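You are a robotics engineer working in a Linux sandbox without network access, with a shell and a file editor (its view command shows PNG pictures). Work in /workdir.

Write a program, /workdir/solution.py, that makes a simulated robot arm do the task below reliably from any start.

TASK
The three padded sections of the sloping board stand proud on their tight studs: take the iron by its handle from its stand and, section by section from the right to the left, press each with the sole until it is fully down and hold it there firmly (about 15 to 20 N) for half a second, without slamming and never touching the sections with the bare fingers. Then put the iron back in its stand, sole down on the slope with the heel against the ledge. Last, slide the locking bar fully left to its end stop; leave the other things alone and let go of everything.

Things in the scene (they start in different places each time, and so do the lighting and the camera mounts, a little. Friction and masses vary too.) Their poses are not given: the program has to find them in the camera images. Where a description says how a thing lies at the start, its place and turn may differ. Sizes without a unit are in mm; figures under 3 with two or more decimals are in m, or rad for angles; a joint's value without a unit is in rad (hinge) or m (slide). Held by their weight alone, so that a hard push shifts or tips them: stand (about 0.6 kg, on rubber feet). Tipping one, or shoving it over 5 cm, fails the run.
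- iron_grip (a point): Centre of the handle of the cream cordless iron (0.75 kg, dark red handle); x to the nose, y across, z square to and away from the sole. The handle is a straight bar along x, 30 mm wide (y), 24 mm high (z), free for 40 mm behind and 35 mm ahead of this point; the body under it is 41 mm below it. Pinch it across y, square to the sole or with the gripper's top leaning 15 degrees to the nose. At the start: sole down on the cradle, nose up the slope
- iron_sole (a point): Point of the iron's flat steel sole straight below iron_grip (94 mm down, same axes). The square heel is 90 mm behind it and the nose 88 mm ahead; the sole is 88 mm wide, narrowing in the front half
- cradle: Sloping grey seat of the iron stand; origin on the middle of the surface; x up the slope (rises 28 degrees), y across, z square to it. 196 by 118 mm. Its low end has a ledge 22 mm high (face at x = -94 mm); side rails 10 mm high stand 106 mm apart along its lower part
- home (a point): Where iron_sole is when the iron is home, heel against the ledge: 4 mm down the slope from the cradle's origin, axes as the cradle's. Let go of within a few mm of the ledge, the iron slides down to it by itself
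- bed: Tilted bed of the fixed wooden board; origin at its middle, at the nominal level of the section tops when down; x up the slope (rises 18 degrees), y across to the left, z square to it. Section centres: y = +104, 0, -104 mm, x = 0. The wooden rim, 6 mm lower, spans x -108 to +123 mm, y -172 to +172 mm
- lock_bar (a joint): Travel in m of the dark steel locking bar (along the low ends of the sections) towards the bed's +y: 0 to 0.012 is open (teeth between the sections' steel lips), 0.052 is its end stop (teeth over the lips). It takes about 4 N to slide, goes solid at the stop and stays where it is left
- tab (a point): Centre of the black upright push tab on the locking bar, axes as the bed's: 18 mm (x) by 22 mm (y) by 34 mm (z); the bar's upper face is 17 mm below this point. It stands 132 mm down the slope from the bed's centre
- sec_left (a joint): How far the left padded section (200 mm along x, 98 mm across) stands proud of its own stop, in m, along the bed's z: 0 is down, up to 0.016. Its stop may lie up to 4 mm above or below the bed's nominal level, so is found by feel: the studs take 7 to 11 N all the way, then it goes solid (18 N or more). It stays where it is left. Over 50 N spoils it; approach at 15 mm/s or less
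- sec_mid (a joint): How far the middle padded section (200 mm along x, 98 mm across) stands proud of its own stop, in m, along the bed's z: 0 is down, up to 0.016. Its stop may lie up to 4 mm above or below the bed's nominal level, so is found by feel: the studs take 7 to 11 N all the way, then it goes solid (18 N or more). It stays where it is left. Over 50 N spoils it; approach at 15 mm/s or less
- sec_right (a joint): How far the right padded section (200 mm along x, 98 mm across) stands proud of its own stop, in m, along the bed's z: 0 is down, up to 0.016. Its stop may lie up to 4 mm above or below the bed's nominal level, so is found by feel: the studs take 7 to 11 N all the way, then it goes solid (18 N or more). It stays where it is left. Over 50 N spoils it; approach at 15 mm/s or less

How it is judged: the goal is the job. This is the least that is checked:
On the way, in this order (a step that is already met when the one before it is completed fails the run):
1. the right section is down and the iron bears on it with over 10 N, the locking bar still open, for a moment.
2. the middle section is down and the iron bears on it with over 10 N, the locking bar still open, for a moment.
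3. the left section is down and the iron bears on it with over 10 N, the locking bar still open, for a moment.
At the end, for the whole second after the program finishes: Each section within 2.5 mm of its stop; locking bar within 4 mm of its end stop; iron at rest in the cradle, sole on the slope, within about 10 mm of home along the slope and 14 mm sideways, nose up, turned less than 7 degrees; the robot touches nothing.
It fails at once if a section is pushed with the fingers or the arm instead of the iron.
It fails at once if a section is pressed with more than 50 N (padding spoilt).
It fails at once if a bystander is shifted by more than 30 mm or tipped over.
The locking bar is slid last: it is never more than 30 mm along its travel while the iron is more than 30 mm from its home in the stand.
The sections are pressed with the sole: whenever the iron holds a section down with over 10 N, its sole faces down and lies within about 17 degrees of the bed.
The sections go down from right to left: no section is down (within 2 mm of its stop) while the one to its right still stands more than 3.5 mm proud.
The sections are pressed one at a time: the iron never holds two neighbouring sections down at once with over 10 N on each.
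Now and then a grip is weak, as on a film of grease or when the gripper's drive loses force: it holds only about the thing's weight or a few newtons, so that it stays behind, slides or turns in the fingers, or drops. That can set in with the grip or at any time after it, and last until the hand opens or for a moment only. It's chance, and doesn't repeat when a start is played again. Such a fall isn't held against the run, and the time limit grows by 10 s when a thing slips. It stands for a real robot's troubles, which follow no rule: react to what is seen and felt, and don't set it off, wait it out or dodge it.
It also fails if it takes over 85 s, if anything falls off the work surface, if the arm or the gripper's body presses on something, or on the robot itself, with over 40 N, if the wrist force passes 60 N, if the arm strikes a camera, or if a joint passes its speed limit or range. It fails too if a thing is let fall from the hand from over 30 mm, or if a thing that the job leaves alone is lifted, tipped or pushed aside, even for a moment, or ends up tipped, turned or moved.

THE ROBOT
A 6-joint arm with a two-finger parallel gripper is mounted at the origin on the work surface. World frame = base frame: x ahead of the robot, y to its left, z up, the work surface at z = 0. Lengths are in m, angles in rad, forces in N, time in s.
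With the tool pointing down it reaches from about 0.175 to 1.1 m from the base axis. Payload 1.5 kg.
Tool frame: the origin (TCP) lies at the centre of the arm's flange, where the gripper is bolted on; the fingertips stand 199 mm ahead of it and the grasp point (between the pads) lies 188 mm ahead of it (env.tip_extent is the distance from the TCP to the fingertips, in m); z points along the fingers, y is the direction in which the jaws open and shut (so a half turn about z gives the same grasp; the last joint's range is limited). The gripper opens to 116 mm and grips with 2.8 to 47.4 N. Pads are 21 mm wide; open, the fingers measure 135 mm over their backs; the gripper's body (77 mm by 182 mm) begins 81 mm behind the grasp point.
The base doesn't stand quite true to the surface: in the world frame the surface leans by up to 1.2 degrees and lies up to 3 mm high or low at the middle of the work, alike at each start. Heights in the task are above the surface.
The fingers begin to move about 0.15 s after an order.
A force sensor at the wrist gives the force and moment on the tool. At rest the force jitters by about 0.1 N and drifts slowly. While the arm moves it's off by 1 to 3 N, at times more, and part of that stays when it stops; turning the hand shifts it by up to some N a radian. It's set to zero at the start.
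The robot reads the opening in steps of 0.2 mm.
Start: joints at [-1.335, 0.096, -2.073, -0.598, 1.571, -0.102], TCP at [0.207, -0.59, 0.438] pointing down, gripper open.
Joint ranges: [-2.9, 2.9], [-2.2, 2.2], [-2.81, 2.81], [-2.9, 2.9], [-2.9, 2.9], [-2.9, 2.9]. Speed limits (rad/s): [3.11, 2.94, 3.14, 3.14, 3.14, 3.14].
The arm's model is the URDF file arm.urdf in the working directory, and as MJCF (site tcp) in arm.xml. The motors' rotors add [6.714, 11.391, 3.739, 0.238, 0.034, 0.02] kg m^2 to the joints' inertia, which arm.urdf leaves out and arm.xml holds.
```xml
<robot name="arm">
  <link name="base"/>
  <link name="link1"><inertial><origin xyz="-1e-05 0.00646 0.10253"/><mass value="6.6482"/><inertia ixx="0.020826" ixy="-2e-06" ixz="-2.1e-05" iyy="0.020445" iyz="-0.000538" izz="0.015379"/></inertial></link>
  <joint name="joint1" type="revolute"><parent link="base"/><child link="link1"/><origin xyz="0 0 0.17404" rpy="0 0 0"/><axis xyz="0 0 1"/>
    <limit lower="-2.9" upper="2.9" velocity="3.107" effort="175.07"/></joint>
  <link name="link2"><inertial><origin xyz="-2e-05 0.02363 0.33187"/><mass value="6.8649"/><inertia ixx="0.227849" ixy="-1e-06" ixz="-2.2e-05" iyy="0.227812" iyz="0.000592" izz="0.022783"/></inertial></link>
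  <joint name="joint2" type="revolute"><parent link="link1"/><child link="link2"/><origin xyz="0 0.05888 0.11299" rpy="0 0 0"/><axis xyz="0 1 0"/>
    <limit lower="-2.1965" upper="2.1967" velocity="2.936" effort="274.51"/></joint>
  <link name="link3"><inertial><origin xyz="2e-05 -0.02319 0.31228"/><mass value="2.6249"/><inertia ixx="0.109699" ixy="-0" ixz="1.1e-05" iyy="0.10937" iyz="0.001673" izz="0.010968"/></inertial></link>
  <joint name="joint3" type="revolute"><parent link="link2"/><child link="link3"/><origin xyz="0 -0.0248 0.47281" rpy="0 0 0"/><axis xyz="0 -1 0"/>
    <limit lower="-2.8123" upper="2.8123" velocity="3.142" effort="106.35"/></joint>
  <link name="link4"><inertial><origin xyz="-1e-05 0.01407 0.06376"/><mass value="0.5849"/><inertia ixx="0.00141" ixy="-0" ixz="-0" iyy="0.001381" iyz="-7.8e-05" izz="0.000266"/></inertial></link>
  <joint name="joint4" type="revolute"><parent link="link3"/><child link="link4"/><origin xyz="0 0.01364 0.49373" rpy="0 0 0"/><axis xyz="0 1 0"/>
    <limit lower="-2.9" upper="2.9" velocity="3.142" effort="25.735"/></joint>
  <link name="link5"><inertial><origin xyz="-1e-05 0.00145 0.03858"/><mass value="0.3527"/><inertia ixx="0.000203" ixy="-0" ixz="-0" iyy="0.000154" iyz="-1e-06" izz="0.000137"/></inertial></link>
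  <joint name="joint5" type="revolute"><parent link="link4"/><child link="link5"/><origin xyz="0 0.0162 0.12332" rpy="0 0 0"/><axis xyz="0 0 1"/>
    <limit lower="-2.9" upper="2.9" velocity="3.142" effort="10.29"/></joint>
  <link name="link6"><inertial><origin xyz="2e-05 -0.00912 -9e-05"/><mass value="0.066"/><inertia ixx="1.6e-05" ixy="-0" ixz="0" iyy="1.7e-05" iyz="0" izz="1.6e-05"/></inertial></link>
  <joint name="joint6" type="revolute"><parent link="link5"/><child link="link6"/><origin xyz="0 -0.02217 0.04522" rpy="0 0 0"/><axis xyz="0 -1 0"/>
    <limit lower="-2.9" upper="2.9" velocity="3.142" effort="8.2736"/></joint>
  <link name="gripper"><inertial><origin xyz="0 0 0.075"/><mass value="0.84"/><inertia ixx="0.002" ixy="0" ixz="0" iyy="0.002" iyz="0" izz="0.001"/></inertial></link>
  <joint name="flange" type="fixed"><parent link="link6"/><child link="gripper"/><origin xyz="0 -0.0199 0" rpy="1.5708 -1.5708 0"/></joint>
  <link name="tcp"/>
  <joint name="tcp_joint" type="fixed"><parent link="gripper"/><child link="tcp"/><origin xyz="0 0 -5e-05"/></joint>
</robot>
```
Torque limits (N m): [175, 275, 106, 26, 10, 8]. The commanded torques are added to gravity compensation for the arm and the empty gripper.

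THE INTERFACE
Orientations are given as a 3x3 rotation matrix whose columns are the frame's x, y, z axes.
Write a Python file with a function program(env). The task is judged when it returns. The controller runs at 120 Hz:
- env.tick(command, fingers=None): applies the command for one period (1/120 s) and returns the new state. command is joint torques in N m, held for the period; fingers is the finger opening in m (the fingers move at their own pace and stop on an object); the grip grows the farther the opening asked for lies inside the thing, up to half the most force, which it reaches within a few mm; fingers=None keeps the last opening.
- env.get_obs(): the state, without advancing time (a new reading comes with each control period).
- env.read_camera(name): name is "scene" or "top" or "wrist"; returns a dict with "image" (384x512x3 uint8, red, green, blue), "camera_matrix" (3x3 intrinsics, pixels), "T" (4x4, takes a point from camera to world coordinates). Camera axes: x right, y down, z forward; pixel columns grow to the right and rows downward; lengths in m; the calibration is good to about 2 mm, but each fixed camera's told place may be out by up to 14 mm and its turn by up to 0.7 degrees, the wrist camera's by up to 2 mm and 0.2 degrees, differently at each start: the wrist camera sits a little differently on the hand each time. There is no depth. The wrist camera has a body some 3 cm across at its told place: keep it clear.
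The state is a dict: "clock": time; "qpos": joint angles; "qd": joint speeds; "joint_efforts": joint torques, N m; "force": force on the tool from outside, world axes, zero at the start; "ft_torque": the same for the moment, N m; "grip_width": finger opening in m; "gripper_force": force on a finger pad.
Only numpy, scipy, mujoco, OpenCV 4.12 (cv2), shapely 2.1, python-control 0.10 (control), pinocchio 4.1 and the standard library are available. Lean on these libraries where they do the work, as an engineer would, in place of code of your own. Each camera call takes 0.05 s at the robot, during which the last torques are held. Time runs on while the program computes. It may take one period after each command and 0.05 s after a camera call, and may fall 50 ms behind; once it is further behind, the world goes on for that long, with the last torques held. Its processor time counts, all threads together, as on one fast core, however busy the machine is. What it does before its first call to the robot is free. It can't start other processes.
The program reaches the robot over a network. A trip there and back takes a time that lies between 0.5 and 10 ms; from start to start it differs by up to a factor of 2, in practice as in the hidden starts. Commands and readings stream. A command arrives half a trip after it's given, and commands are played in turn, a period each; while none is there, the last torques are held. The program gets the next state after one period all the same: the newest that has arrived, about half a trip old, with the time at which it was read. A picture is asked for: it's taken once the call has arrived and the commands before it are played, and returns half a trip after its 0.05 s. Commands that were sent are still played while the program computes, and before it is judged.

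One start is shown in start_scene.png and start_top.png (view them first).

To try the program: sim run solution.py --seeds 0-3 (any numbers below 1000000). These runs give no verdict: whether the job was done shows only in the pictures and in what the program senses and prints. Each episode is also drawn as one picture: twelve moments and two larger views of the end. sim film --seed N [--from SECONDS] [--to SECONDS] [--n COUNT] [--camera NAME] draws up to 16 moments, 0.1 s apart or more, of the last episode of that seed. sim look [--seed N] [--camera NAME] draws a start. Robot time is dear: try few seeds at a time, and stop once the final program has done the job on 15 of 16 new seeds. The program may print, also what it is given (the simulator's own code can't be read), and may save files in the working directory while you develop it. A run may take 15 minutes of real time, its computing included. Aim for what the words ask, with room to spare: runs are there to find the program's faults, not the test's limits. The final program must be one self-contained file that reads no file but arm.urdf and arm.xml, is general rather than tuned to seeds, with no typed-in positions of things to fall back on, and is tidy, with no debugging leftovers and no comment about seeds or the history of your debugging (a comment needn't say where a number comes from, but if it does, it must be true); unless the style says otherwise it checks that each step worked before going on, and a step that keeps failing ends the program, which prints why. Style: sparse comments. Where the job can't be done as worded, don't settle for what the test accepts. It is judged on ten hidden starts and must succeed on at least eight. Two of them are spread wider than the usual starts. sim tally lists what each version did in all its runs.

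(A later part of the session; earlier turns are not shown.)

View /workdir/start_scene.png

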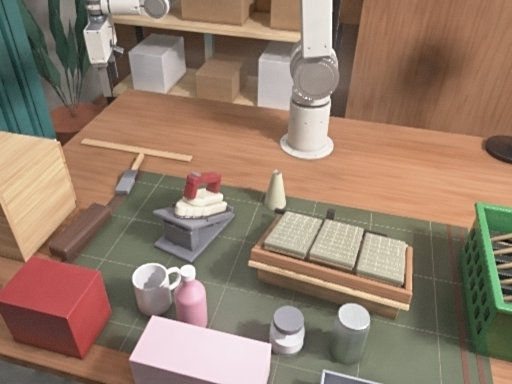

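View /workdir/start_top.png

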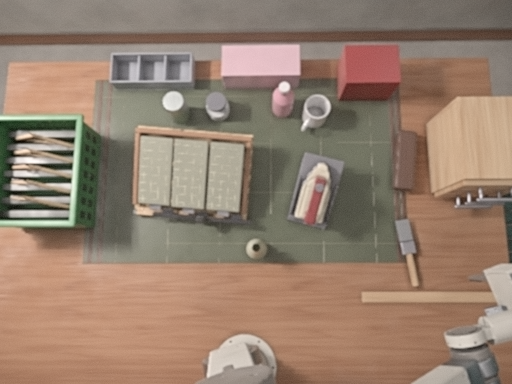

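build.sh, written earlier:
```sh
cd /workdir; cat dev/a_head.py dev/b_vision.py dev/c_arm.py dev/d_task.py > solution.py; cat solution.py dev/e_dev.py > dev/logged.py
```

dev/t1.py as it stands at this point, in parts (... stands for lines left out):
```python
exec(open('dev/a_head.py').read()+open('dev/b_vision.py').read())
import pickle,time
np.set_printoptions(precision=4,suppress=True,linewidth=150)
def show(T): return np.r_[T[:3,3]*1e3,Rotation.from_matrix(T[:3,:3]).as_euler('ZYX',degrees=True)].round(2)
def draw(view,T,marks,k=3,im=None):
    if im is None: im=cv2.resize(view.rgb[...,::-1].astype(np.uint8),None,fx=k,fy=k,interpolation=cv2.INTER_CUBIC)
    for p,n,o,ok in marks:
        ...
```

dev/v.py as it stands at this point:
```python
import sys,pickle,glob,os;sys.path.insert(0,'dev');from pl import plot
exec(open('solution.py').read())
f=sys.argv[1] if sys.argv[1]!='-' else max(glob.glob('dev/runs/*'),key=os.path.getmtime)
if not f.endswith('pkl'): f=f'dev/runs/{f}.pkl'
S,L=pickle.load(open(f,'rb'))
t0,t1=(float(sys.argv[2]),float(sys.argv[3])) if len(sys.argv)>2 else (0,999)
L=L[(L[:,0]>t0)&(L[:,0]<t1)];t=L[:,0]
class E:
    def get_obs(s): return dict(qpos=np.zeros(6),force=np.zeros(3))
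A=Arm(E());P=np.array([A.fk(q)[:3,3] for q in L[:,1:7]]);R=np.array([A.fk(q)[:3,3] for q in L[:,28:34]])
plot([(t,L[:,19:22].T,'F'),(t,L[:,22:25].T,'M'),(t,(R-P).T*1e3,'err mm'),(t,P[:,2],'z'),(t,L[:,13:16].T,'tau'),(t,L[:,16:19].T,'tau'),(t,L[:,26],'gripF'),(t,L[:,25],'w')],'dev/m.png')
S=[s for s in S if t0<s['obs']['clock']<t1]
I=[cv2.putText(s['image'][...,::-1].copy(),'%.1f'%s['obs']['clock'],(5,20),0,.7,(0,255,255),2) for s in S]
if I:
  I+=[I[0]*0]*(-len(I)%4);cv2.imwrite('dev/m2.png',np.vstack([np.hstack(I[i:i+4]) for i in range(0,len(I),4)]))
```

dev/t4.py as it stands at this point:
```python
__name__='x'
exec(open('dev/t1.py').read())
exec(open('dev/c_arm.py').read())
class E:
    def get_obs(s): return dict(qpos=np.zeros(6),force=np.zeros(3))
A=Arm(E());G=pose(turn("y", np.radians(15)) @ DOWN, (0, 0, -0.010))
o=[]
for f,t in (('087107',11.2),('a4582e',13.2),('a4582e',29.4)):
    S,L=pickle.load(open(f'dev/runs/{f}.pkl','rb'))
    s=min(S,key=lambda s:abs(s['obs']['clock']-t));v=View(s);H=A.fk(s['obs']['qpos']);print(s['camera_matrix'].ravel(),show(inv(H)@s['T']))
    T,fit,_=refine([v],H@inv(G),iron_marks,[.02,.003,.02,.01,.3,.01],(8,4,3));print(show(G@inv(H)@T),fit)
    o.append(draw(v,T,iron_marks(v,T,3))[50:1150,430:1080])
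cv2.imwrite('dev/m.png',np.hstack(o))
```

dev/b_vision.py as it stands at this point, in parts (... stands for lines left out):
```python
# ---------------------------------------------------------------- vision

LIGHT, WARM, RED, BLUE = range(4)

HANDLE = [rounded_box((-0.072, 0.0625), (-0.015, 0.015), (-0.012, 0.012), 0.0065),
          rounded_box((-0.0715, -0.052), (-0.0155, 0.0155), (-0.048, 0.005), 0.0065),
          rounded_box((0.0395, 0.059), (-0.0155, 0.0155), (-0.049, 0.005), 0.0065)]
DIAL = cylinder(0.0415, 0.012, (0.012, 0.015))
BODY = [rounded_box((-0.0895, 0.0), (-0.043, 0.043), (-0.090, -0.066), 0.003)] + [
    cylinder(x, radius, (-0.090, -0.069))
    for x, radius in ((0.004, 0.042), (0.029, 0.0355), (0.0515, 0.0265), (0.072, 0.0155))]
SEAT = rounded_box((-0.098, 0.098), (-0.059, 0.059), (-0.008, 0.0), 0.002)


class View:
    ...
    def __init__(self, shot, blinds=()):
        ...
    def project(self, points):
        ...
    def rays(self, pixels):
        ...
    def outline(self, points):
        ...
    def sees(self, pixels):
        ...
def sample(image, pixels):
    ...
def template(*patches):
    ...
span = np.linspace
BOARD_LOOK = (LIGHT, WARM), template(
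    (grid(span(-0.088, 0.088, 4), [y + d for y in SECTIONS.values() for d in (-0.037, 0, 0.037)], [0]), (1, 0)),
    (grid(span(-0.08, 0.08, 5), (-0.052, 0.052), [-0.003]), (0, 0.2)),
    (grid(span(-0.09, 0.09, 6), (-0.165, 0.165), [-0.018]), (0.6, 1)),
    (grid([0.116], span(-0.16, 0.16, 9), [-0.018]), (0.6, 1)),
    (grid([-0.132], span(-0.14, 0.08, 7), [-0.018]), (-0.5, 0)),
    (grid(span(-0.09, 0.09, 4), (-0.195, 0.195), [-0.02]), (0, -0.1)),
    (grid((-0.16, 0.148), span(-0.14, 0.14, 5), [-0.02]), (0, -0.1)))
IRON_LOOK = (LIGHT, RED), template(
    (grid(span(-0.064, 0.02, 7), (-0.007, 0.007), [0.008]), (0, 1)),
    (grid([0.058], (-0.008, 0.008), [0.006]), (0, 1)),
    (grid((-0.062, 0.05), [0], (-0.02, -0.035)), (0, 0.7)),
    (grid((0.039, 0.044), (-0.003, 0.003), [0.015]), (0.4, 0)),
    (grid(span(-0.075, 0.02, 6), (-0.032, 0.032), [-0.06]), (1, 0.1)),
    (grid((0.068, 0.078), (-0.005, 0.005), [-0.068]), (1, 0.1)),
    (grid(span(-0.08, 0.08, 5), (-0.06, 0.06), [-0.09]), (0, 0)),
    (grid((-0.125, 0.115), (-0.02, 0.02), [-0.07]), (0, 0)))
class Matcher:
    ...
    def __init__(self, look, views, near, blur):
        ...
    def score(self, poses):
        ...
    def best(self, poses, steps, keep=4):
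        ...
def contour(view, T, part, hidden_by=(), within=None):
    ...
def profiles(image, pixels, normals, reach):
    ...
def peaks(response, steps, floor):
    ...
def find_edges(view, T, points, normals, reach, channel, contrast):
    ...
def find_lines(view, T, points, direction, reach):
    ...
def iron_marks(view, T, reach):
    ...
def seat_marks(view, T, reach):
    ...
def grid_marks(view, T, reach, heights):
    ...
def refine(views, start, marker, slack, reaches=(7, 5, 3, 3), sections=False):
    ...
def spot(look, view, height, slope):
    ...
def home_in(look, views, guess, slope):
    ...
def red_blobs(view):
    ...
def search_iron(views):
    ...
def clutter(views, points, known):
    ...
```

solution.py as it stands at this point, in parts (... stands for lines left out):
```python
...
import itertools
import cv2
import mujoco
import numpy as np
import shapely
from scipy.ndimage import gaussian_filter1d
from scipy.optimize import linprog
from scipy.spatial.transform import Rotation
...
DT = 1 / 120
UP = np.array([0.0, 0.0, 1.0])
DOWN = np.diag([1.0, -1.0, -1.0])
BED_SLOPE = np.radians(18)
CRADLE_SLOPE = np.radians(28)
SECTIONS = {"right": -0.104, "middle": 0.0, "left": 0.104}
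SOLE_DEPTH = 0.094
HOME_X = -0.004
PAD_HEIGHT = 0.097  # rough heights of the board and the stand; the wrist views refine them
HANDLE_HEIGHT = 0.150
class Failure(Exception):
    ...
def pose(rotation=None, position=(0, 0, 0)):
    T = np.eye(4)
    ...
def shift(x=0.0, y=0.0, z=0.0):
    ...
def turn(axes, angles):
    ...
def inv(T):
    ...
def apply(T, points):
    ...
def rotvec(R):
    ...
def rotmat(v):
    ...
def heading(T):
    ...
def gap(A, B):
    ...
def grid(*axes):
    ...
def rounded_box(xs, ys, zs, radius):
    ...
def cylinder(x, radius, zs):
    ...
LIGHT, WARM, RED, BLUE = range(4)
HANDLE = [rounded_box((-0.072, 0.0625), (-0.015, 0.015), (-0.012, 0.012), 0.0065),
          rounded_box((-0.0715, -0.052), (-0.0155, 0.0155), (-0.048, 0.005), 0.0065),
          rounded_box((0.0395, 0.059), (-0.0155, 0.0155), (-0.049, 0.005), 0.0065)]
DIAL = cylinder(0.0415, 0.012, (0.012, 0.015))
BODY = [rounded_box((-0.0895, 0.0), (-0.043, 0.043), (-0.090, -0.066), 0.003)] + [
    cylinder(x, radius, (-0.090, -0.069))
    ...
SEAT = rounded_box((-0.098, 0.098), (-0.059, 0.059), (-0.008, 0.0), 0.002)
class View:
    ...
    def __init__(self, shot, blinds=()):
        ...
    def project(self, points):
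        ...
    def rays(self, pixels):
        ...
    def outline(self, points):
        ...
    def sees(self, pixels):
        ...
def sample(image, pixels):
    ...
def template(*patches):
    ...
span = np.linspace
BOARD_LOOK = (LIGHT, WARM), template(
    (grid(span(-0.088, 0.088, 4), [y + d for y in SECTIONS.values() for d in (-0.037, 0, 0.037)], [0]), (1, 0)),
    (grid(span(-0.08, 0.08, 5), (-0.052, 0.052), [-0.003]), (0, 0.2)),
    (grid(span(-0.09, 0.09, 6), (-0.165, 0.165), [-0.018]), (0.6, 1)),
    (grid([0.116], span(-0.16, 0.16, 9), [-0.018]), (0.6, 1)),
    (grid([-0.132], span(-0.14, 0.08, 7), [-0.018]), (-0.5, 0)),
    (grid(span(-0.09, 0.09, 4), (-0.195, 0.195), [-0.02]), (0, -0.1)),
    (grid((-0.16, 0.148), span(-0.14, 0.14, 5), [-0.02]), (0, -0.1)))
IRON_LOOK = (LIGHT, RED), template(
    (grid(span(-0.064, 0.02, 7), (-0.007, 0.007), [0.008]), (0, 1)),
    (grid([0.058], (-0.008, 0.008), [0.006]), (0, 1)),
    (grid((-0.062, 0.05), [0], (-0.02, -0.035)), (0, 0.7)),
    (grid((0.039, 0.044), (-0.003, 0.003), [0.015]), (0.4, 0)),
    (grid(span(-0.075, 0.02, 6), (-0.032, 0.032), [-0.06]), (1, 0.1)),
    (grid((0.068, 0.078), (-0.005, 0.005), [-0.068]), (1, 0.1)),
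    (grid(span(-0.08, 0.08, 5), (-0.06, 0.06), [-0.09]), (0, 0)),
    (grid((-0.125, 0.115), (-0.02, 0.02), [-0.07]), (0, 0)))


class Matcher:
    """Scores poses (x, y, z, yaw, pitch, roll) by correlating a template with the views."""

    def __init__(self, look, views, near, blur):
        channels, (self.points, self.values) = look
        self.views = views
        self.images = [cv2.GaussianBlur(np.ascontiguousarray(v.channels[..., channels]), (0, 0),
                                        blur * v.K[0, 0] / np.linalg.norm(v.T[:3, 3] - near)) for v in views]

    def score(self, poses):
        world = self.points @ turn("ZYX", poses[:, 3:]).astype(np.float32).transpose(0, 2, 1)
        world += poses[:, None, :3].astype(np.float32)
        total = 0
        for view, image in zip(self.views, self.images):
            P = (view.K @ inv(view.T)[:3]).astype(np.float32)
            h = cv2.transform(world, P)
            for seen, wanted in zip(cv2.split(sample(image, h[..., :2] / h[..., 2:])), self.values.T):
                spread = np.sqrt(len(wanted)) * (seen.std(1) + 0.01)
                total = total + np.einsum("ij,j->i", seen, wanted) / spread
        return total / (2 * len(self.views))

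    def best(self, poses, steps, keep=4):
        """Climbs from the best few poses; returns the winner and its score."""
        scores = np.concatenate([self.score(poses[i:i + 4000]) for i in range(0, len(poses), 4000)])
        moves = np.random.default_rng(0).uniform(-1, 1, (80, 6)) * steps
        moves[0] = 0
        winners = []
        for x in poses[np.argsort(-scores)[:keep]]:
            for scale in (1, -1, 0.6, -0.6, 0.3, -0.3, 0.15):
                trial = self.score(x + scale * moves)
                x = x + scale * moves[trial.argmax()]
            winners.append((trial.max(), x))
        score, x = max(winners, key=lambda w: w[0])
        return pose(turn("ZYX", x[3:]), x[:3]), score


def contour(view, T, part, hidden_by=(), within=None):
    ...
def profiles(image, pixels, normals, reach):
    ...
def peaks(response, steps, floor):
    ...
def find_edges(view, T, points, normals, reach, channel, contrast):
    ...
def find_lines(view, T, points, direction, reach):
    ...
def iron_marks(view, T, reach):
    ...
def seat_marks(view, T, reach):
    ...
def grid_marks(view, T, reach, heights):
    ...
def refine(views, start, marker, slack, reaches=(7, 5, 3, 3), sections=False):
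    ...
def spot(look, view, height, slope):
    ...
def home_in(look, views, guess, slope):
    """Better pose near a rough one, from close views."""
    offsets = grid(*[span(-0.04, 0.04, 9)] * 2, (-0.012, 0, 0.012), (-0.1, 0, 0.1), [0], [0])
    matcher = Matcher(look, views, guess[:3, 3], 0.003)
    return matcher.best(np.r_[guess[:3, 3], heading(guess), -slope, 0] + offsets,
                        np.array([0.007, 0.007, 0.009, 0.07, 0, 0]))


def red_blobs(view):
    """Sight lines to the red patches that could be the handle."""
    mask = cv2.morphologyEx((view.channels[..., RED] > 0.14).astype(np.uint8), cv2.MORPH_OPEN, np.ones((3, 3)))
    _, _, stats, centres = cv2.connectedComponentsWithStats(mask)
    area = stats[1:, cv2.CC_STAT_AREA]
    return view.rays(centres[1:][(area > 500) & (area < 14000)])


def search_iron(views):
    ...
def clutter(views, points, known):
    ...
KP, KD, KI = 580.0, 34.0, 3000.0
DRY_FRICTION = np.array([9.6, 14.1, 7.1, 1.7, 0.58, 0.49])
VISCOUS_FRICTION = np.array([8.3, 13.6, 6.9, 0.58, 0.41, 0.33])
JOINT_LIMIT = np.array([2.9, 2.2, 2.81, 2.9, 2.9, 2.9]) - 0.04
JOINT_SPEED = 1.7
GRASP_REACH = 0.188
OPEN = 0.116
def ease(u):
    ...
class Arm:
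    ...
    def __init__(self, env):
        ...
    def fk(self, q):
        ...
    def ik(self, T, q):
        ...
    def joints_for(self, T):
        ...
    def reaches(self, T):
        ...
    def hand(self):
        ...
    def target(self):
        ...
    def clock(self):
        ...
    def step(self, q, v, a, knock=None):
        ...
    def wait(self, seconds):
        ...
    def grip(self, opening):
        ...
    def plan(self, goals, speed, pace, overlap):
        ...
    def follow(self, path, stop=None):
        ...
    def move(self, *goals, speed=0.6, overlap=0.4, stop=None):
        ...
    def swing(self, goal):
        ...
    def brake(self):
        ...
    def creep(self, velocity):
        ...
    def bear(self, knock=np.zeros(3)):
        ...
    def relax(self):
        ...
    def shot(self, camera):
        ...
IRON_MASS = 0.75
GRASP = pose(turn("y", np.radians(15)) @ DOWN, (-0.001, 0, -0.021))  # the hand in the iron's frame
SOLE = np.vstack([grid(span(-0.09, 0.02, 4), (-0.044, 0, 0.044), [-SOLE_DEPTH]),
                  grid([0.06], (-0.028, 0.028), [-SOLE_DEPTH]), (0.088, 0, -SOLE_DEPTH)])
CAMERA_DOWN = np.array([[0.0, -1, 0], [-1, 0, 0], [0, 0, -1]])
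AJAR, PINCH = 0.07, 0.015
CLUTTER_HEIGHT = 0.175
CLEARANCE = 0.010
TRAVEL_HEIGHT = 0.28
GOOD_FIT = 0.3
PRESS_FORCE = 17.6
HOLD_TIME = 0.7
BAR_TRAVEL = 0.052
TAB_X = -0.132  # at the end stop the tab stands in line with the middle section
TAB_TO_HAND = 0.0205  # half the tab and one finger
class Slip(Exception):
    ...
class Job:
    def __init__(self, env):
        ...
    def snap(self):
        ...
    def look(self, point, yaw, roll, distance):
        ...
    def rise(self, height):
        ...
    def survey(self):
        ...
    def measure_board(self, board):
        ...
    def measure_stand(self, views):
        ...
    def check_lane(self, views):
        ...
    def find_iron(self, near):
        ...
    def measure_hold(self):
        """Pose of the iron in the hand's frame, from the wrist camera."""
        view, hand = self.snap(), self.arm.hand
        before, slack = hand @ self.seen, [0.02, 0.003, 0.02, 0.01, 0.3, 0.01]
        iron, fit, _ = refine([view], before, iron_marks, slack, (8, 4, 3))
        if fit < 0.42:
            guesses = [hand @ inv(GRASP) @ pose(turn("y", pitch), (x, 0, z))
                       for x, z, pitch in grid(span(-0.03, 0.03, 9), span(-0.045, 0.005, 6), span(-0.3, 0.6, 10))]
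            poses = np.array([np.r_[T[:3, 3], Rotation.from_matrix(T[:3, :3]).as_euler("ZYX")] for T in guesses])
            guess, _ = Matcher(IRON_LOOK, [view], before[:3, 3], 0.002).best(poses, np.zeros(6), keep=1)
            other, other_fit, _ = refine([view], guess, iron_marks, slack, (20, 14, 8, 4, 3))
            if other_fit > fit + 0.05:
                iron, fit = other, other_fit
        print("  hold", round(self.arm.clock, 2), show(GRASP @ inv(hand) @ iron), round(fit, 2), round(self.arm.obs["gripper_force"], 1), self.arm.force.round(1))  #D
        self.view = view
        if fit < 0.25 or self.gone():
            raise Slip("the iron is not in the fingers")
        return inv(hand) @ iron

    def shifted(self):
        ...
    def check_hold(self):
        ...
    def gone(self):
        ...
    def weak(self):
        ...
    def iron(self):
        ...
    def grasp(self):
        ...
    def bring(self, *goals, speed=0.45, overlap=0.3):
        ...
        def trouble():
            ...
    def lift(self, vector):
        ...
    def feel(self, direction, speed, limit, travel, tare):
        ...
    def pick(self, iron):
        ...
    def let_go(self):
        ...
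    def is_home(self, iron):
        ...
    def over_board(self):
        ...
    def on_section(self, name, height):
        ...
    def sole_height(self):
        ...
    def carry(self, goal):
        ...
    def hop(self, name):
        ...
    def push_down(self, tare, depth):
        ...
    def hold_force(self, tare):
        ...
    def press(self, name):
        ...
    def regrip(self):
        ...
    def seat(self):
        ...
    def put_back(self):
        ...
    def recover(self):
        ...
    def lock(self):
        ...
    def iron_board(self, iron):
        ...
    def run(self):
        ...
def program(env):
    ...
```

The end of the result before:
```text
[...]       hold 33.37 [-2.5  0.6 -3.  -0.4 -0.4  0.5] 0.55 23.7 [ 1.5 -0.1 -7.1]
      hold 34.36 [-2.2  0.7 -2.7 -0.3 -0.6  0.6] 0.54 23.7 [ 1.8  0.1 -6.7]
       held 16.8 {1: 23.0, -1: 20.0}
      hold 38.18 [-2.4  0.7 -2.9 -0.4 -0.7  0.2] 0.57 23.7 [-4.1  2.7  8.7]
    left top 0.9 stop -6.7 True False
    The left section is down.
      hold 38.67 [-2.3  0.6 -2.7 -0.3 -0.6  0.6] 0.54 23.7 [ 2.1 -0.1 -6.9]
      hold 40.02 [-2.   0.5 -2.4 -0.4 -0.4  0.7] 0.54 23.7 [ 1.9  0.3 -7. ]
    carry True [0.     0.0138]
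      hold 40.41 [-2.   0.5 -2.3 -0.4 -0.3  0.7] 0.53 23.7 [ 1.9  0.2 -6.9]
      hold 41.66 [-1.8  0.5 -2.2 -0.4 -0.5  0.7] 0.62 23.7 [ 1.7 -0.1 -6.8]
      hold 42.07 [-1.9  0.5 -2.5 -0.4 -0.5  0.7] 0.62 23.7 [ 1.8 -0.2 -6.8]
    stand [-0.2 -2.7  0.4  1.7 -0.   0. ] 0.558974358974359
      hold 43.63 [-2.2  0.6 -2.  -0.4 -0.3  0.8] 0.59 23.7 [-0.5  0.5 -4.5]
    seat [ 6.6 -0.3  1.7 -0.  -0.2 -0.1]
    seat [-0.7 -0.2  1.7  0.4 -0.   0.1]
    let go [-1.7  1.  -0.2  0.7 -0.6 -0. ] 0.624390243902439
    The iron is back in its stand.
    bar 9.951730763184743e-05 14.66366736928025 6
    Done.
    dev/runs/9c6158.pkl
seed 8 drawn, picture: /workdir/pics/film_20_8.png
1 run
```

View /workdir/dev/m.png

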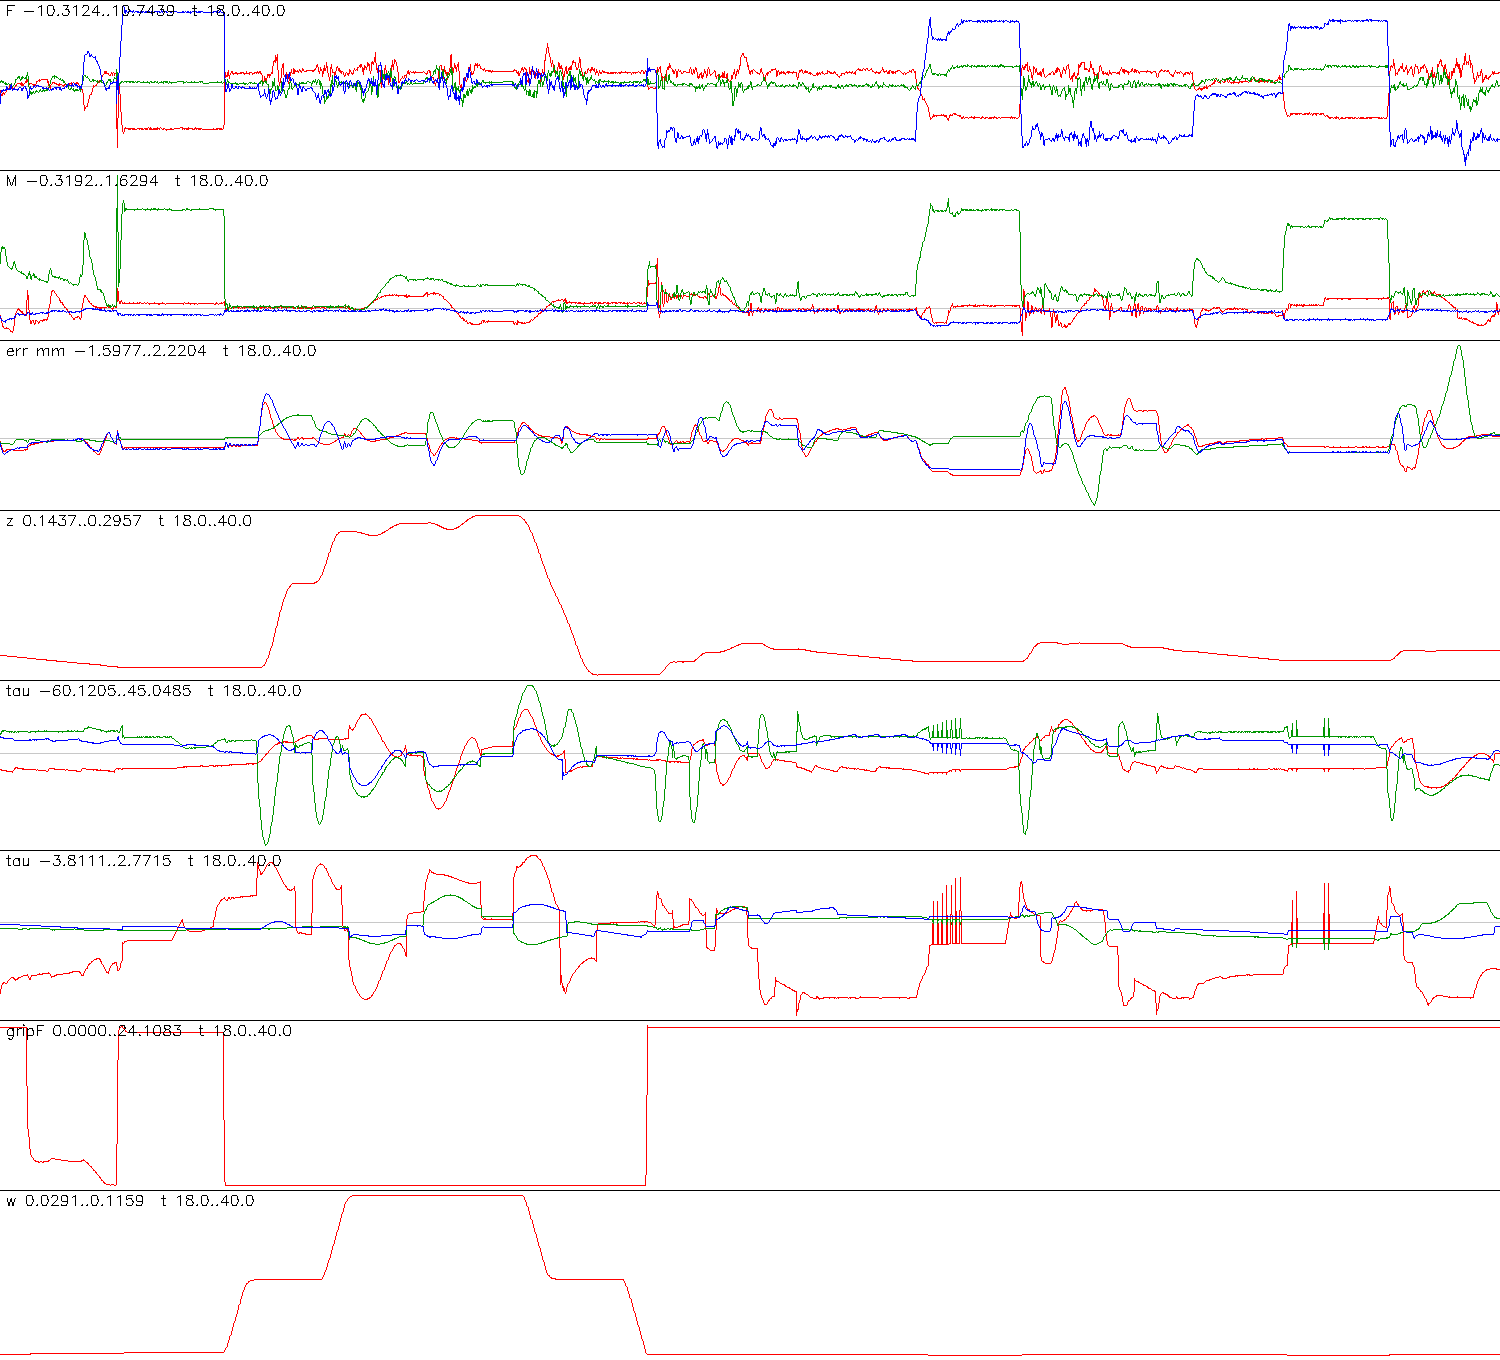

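```bash
cd /workdir; export OMP_NUM_THREADS=1; python dev/v.py - 16 22
```

View /workdir/dev/m2.png

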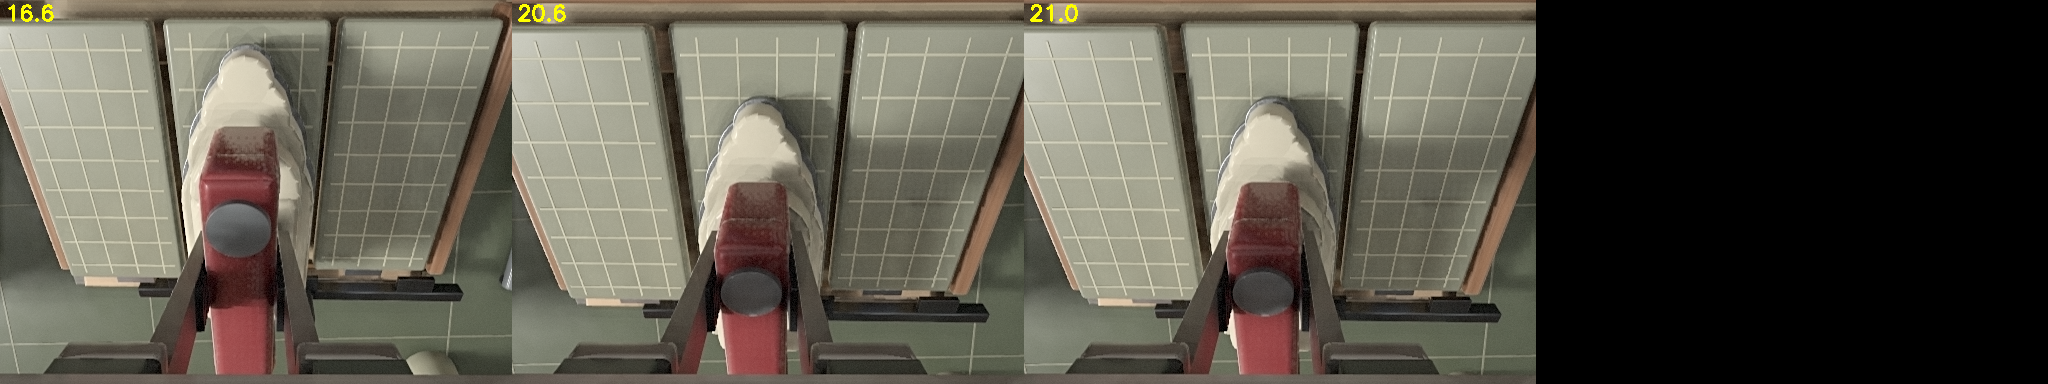

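```bash
cd /workdir; export OMP_NUM_THREADS=1; python - <<'E'
s=open('dev/b_vision.py').read()
s=s.replace('''    def __init__(self, look, views, near, blur):
        channels, (self.points, self.values) = look
        self.views = views
''','''    def __init__(self, look, views, near, blur, frame=np.eye(4)):
        channels, (self.points, self.values) = look
        self.views, self.frame = views, frame
''').replace("(view.K @ inv(view.T)[:3])","(view.K @ (inv(view.T) @ self.frame)[:3])").replace("return pose(turn(\"ZYX\", x[3:]), x[:3]), score","return self.frame @ pose(turn(\"ZYX\", x[3:]), x[:3]), score")
s=s.replace("def red_blobs(",'''def track_held_iron(view, last, nominal):
    """Pose and fit of the iron between the fingers, where it can only slide and turn in the plane of the pads."""
    slack = [0.02, 0.003, 0.02, 0.01, 0.3, 0.01]
    iron, fit, _ = refine([view], last, iron_marks, slack, (8, 4, 3))
    if fit < 0.42:
        matcher = Matcher(IRON_LOOK, [view], nominal[:3, 3], 0.002, nominal)
        for depth in (0, -0.016, -0.032):
            poses = grid(span(-0.06, 0.05, 23), [0], [depth], [0], span(-0.5, 0.6, 12), [0])
            guess, _ = matcher.best(poses, np.array([0.004, 0, 0, 0, 0.07, 0]), keep=1)
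            other, other_fit, _ = refine([view], guess, iron_marks, slack, (16, 12, 8, 4, 3))
            if other_fit > fit + 0.03:
                iron, fit = other, other_fit
    return iron, fit


def red_blobs(''')
open('dev/b_vision.py','w').write(s)
s=open('dev/d_task.py').read()
i=s.index("        before, slack = hand @ self.seen");j=s.index('        print("  hold"')
s=s[:i]+"        iron, fit = track_held_iron(view, hand @ self.seen, hand @ inv(GRASP))\n"+s[j:]
open('dev/d_task.py','w').write(s)
E
sh dev/build.sh; cat > dev/t9.py <<'E'
import sys,pickle,glob,time
exec(open('solution.py').read())
np.set_printoptions(precision=3,suppress=True,linewidth=150)
def show(T): return np.r_[T[:3,3]*1e3,Rotation.from_matrix(T[:3,:3]).as_euler('ZYX',degrees=True)].round(1)
for f in sorted(glob.glob('dev/runs/*'))+['dev/old/a4582e.pkl','dev/old/087107.pkl','dev/old/916f86.pkl','dev/old/214385014.pkl']:
    S,L=pickle.load(open(f,'rb'));cur=[S[0]]
    class E:
        tip_extent=.1993
        def get_obs(s): return cur[0]['obs']
        def read_camera(s,n): return cur[0]
    J=Job(E());print(f)
    for s in [s for s in S if abs(s['obs']['grip_width']-.03)<.002][1::3]:
        cur[0]=s;v=J.snap();N=J.arm.hand@inv(GRASP);t=time.time()
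        T,fit=track_held_iron(v,N@pose(turn('y',.3),(.03,0,-.03)),N);t=time.time()-t
        print('  %.1f'%s['obs']['clock'],show(inv(N)@T),round(fit,2),round(t,2))
E
python dev/t9.py
```

```text
dev/runs/192c3e.pkl
  9.8 [-1.3  0.5 -1.1 -0.3 -0.5 -0.2] 0.63 0.15
  15.5 [-1.9  0.5 -1.7 -0.4 -0.6 -0.7] 0.5 0.15
  21.1 [-1.9  0.6 -1.8 -0.5 -0.7 -0.7] 0.52 0.15
  26.8 [-1.9  0.7 -1.7 -0.4 -0.7 -0.7] 0.51 0.14
  29.0 [-1.7  0.5 -1.3 -0.4 -0.3 -0.4] 0.53 0.14
  32.6 [-2.1  0.6 -1.5 -0.1 -0.7 -0.3] 0.64 0.14
dev/runs/19c8f6.pkl
  10.4 [-0.7  0.5 -2.1 -0.3  2.7  0.3] 0.58 0.14
  16.5 [-0.1  0.4  0.2 -0.2 -1.   0.5] 0.36 0.14
  21.5 [-2.   0.6 -2.1 -0.3 -0.6 -0.3] 0.49 0.14
  26.7 [ 45.6  -0.5 -24.9   0.4  33.9   0.3] 0.14 0.14
  28.9 [-1.5  0.5 -1.7 -0.3 -0.4  0.3] 0.5 0.14
  32.7 [-1.8  0.7 -1.6 -0.3 -0.2  0.4] 0.59 0.14
dev/runs/4219ee.pkl
  9.9 [-0.1 -0.7 -2.1 -0.6 -1.5 -1.1] 0.61 0.15
  12.6 [ 1.8 -0.7 -9.7 -0.7 -3.4 -0. ] 0.26 0.14
  20.7 [ 42.4  -0.9 -18.9   0.   31.1   0.2] 0.15 0.14
  27.1 [ 21.2   0.5   8.4   0.5 -14.1  -0.3] 0.17 0.14
  34.5 [ 7.3 -0.1 -3.2 -0.2 -7.8 -0.2] 0.22 0.15
  37.7 [ 37.9  -2.  -24.2   0.3  27.3   0.7] 0.17 0.14
dev/runs/8de91f.pkl
  10.2 [-3.2  0.1 -4.8 -0.  -0.5 -0. ] 0.48 0.16
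  16.9 [-4.2  0.  -5.5 -0.1 -0.6 -0.8] 0.45 0.14
  22.7 [-4.1  0.1 -5.6 -0.1 -0.9 -0.8] 0.46 0.14
  28.5 [-4.4  0.1 -5.6  0.  -0.6 -0.8] 0.44 0.14
  31.3 [-3.8  0.2 -6.6 -0.3 -2.  -0.9] 0.51 0.14
  35.9 [-3.8  0.3 -5.1 -0.1 -0.8 -0.3] 0.47 0.14
dev/runs/9c6158.pkl
  9.7 [-1.5  0.6 -1.7 -0.3 -0.6 -0.2] 0.64 0.15
  15.0 [-1.9  0.5 -1.9 -0.4 -0.7 -0.7] 0.49 0.16
  20.6 [ 16.   -0.7 -38.6   0.1  31.3   0.1] 0.08 0.14
  28.1 [-2.3  0.6 -2.8 -0.2 -0.4  0.7] 0.58 0.16
  32.8 [-2.3  0.7 -2.9 -0.5 -0.8 -0.6] 0.46 0.16
  38.2 [-2.6  0.7 -3.1 -0.4 -0.7  0. ] 0.57 0.15
  40.4 [ 0.1  0.7 -1.8 -0.3 -2.7  0.6] 0.34 0.15
  43.6 [-2.4  0.7 -2.3 -0.4 -0.4  0.7] 0.61 0.15
dev/old/a4582e.pkl
  10.2 [ -2.5  -0.6 -14.2  -0.3  -1.5  -0.5] 0.59 0.15
  29.4 [ -3.9  -0.6 -16.3   0.   -2.3   0.6] 0.52 0.15
  52.1 [ -3.8  -0.6 -16.5   0.1  -2.1   0.2] 0.52 0.15
dev/old/087107.pkl
  9.0 [ -2.7   0.  -14.9  -0.5  -1.4  -0.8] 0.47 0.15
  26.9 [ -3.5   0.3 -15.5  -0.7  -2.1  -1.4] 0.45 0.15
  36.1 [ -4.    0.3 -16.5  -0.6  -1.5  -2.5] 0.42 0.15
  47.3 [ -1.3  -0.5 -16.5   0.1  -7.5  -0.2] 0.22 0.15
dev/old/916f86.pkl
  10.3 [-1.6  0.5 -3.3 -0.3 -0.1 -0.2] 0.55 0.15
  22.7 [-2.4  0.6 -4.  -0.4 -0.2 -0.5] 0.53 0.16
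  27.4 [-1.9  0.6 -3.7 -0.4 -0.3 -0.2] 0.52 0.15
  34.0 [-1.7  0.6 -3.2 -0.3 -0.  -0.4] 0.47 0.15
  44.9 [-2.2  0.7 -4.2 -0.3 -0.5 -0.4] 0.5 0.17
  51.1 [-2.4  0.6 -4.3 -0.4 -0.5 -0.3] 0.55 0.16
  56.2 [-1.9  0.7 -2.9 -0.3  0.2 -0.3] 0.51 0.16
dev/old/214385014.pkl
  9.2 [ -5.7   0.7 -16.7   0.    0.1   0.3] 0.63 0.15
  19.2 [ -1.9   0.8 -12.8  -0.2  -0.5  -0.1] 0.55 0.15
  31.4 [ -2.5   1.  -13.5  -0.1  -0.6  -0.6] 0.5 0.15
  42.1 [ -2.1   1.  -12.9  -0.2  -0.1  -0.3] 0.58 0.15
```

```bash
cd /workdir; export OMP_NUM_THREADS=1; python - <<'E'
import pickle
exec(open('solution.py').read())
o=[]
for f,t in (('4219ee',12.6),('4219ee',20.7),('4219ee',37.7),('19c8f6',26.7),('9c6158',20.6)):
    S,L=pickle.load(open(f'dev/runs/{f}.pkl','rb'));s=min(S,key=lambda s:abs(s['obs']['clock']-t));v=View(s)
    o.append(np.vstack([s['image'][:,150:340,::-1],cv2.cvtColor((v.channels[:,150:340,RED]*1000).astype(np.uint8),8)]))
cv2.imwrite('dev/m.png',cv2.resize(np.hstack(o),None,fx=2,fy=2))
E
```

View /workdir/dev/m.png

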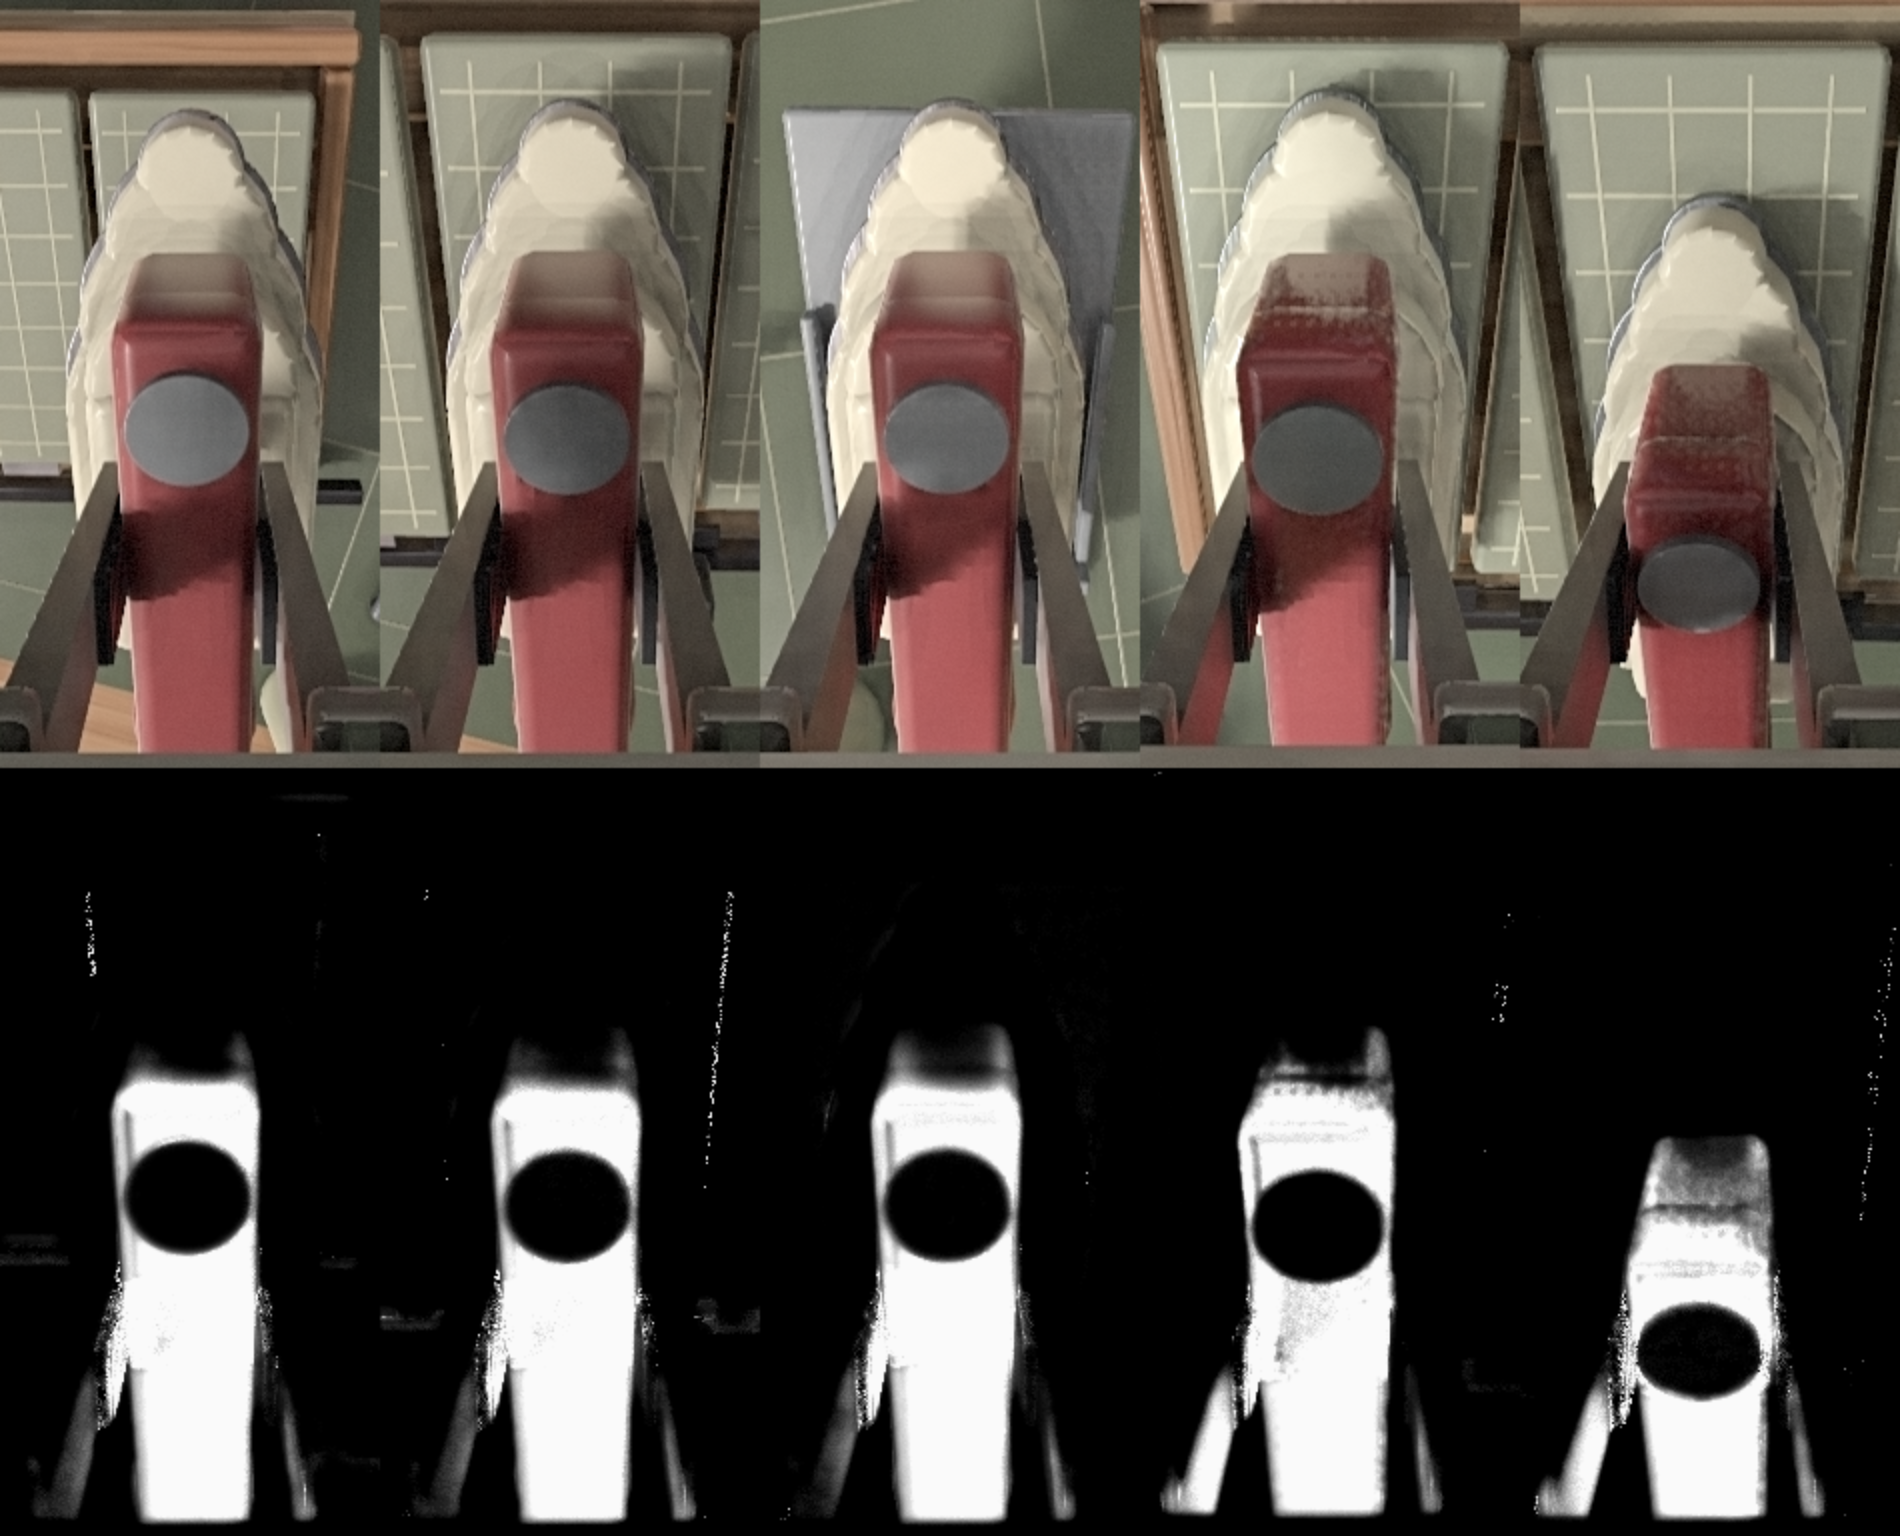

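```bash
cd /workdir; export OMP_NUM_THREADS=1; python - <<'E'
s=open('dev/b_vision.py').read()
s=s.replace('''    def __init__(self, look, views, near, blur, frame=np.eye(4)):
        channels, (self.points, self.values) = look
        self.views, self.frame = views, frame
''','''    def __init__(self, look, views, near, blur):
        channels, (self.points, self.values) = look
        self.views = views
''').replace("(view.K @ (inv(view.T) @ self.frame)[:3])","(view.K @ inv(view.T)[:3])").replace("return self.frame @ pose(","return pose(")
i=s.index("def track_held_iron");j=s.index("def red_blobs")
s=s[:i]+'''def find_dial(view):
    """Place of the dial on the handle, from the size and place of the hole it makes in the red; None if unseen."""
    red = (view.channels[..., RED] > 0.12).astype(np.uint8)
    red[:, :190] = red[:, 320:] = 0  # the held iron lies down the middle of the wrist picture
    red = cv2.morphologyEx(red, cv2.MORPH_OPEN, np.ones((3, 3)))
    holes = cv2.morphologyEx(red, cv2.MORPH_CLOSE, np.ones((75, 1))) - red
    holes = cv2.morphologyEx(holes, cv2.MORPH_OPEN, cv2.getStructuringElement(cv2.MORPH_ELLIPSE, (21, 21)))
    outlines = cv2.findContours(holes, cv2.RETR_EXTERNAL, cv2.CHAIN_APPROX_NONE)[0]
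    if not outlines:
        return None
    centre, axes, _ = cv2.fitEllipse(max(outlines, key=cv2.contourArea))
    ray = view.rays([centre])[0]
    return view.T[:3, 3] + ray / (ray @ view.T[:3, 2]) * view.K[0, 0] * 2 * DIAL_RADIUS / (max(axes) + 1)


def track_held_iron(view, last, nominal):
    """Pose and fit of the iron between the fingers, where it can only slide and turn in the plane of the pads."""
    def in_plane(pitch, point, at):
        x, _, z = apply(inv(nominal), at) - turn("y", pitch) @ point
        return nominal @ pose(turn("y", pitch), (x, 0, z))

    def agreement(T):
        return sum(np.sum(found) for *_, found in iron_marks(view, T, 6))

    slack = [0.02, 0.003, 0.02, 0.01, 0.3, 0.01]
    start = in_plane(rotvec((inv(nominal) @ last)[:3, :3])[1], np.zeros(3), last[:3, 3])
    iron, fit, _ = refine([view], start, iron_marks, slack, (8, 4, 3))
    if fit < 0.42 and (dial := find_dial(view)) is not None:
        guesses = [in_plane(pitch, DIAL.mean(0), dial) for pitch in np.radians(np.arange(-28, 37, 4))]
        for guess in sorted(guesses, key=agreement)[-2:]:
            other, other_fit, _ = refine([view], guess, iron_marks, slack, (10, 7, 4, 3))
            if other_fit > fit + 0.02:
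                iron, fit = other, other_fit
    return iron, fit


'''+s[j:]
s=s.replace("DIAL = cylinder(0.0415, 0.012,","DIAL_RADIUS = 0.012\nDIAL = cylinder(0.0415, DIAL_RADIUS,")
open('dev/b_vision.py','w').write(s)
E
sh dev/build.sh; python dev/t9.py
```

```text
dev/runs/192c3e.pkl
  9.8 [-1.3  0.5 -1.1 -0.3 -0.5 -0.2] 0.63 0.18
  15.5 [-1.9  0.6 -1.7 -0.4 -0.6 -0.8] 0.51 0.17
  21.1 [-1.8  0.6 -1.5 -0.4 -0.5 -0.6] 0.49 0.18
  26.8 [-1.9  0.7 -1.7 -0.3 -0.7 -0.8] 0.51 0.17
  29.0 [-1.6  0.5 -1.2 -0.4 -0.2 -0.4] 0.52 0.17
  32.6 [-2.1  0.6 -1.5 -0.1 -0.6 -0.3] 0.63 0.18
dev/runs/19c8f6.pkl
  10.4 [-0.8  0.5 -2.1 -0.3  2.8  0.3] 0.58 0.17
  16.5 [-1.5  0.4 -1.4 -0.4 -0.4 -0.2] 0.54 0.17
  21.5 [-2.   0.6 -2.1 -0.3 -0.6 -0.3] 0.49 0.17
  26.7 [-1.7  0.6 -1.8 -0.3 -0.7 -0.2] 0.52 0.18
  28.9 [-1.5  0.5 -1.5 -0.3 -0.2  0.1] 0.55 0.18
  32.7 [-1.7  0.7 -1.4 -0.3 -0.2  0.4] 0.62 0.17
dev/runs/4219ee.pkl
  9.9 [-0.1 -0.7 -2.1 -0.6 -1.4 -1.1] 0.62 0.18
  12.6 [-1.7 -1.  -8.5 -0.2  2.2  0.5] 0.58 0.18
  20.7 [-0.8 -1.4 -6.  -0.3  0.3  0.2] 0.45 0.18
  27.1 [-1.5 -0.7 -7.4 -0.5 -0.1  0.4] 0.47 0.17
  34.5 [-1.2 -0.8 -6.7 -0.5  0.   0.4] 0.54 0.18
  37.7 [-0.9 -0.8 -6.3 -0.5  0.5  0.4] 0.64 0.18
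dev/runs/8de91f.pkl
  10.2 [-3.2  0.1 -4.7 -0.  -0.5 -0.1] 0.48 0.18
  16.9 [-4.1  0.  -5.3 -0.1 -0.6 -0.8] 0.45 0.17
  22.7 [-4.1  0.1 -5.5 -0.  -0.8 -0.8] 0.46 0.18
  28.5 [-4.4  0.1 -5.5  0.1 -0.4 -0.7] 0.44 0.18
  31.3 [-3.7  0.1 -6.4 -0.2 -1.9 -0.9] 0.51 0.18
  35.9 [-3.9  0.3 -5.2 -0.1 -0.8 -0.3] 0.47 0.18
dev/runs/9c6158.pkl
  9.7 [-1.5  0.6 -1.7 -0.3 -0.6 -0.2] 0.63 0.18
  15.0 [-1.9  0.6 -1.9 -0.5 -0.7 -0.7] 0.51 0.17
  20.6 [-28.3  -0.3   5.1   0.3   1.   -0.5] 0.55 0.16
  28.1 [-2.1  0.6 -2.5 -0.2 -0.3  0.7] 0.57 0.17
  32.8 [-2.5  0.7 -2.8 -0.4 -0.5  0.1] 0.57 0.17
  38.2 [-2.6  0.8 -3.1 -0.4 -0.7  0. ] 0.6 0.18
  40.4 [-2.   0.5 -2.1 -0.4 -0.1  0.5] 0.55 0.17
  43.6 [-2.5  0.7 -2.4 -0.4 -0.5  0.6] 0.63 0.17
dev/old/a4582e.pkl
  10.2 [ -2.6  -0.6 -14.4  -0.3  -1.5  -0.5] 0.58 0.18
  29.4 [ -3.9  -0.6 -16.3  -0.   -2.3   0.6] 0.52 0.17
  52.1 [ -3.8  -0.6 -16.5   0.1  -2.1   0.1] 0.53 0.17
dev/old/087107.pkl
  9.0 [ -1.8  -0.2 -12.4  -0.3  -0.9  -0.9] 0.46 0.17
  26.9 [ -3.5   0.3 -15.5  -0.7  -2.1  -1.4] 0.46 0.17
  36.1 [ -3.9   0.3 -16.4  -0.6  -1.5  -2.5] 0.43 0.19
  47.3 [ -4.1  -0.1 -13.2  -0.5  -0.4  -1.4] 0.4 0.18
dev/old/916f86.pkl
  10.3 [-1.5  0.5 -3.2 -0.2 -0.1 -0.2] 0.57 0.18
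  22.7 [-2.4  0.6 -4.  -0.4 -0.2 -0.5] 0.53 0.18
  27.4 [-0.6  0.3 -1.2 -0.   1.  -0.4] 0.52 0.18
  34.0 [-0.9  0.4 -1.6  0.   0.8 -0.5] 0.44 0.19
  44.9 [-2.2  0.7 -4.1 -0.3 -0.5 -0.5] 0.51 0.19
  51.1 [-2.4  0.6 -4.1 -0.4 -0.3 -0.4] 0.55 0.18
  56.2 [-1.8  0.7 -2.8 -0.3  0.2 -0.3] 0.52 0.17
dev/old/214385014.pkl
  9.2 [ -5.7   0.7 -16.8   0.1   0.1   0.3] 0.63 0.17
  19.2 [ -1.8   0.8 -12.4  -0.2  -0.4  -0.1] 0.54 0.18
  31.4 [ -2.5   1.  -13.4  -0.1  -0.6  -0.6] 0.51 0.17
  42.1 [ -2.1   1.  -12.9  -0.2  -0.1  -0.3] 0.58 0.18
```

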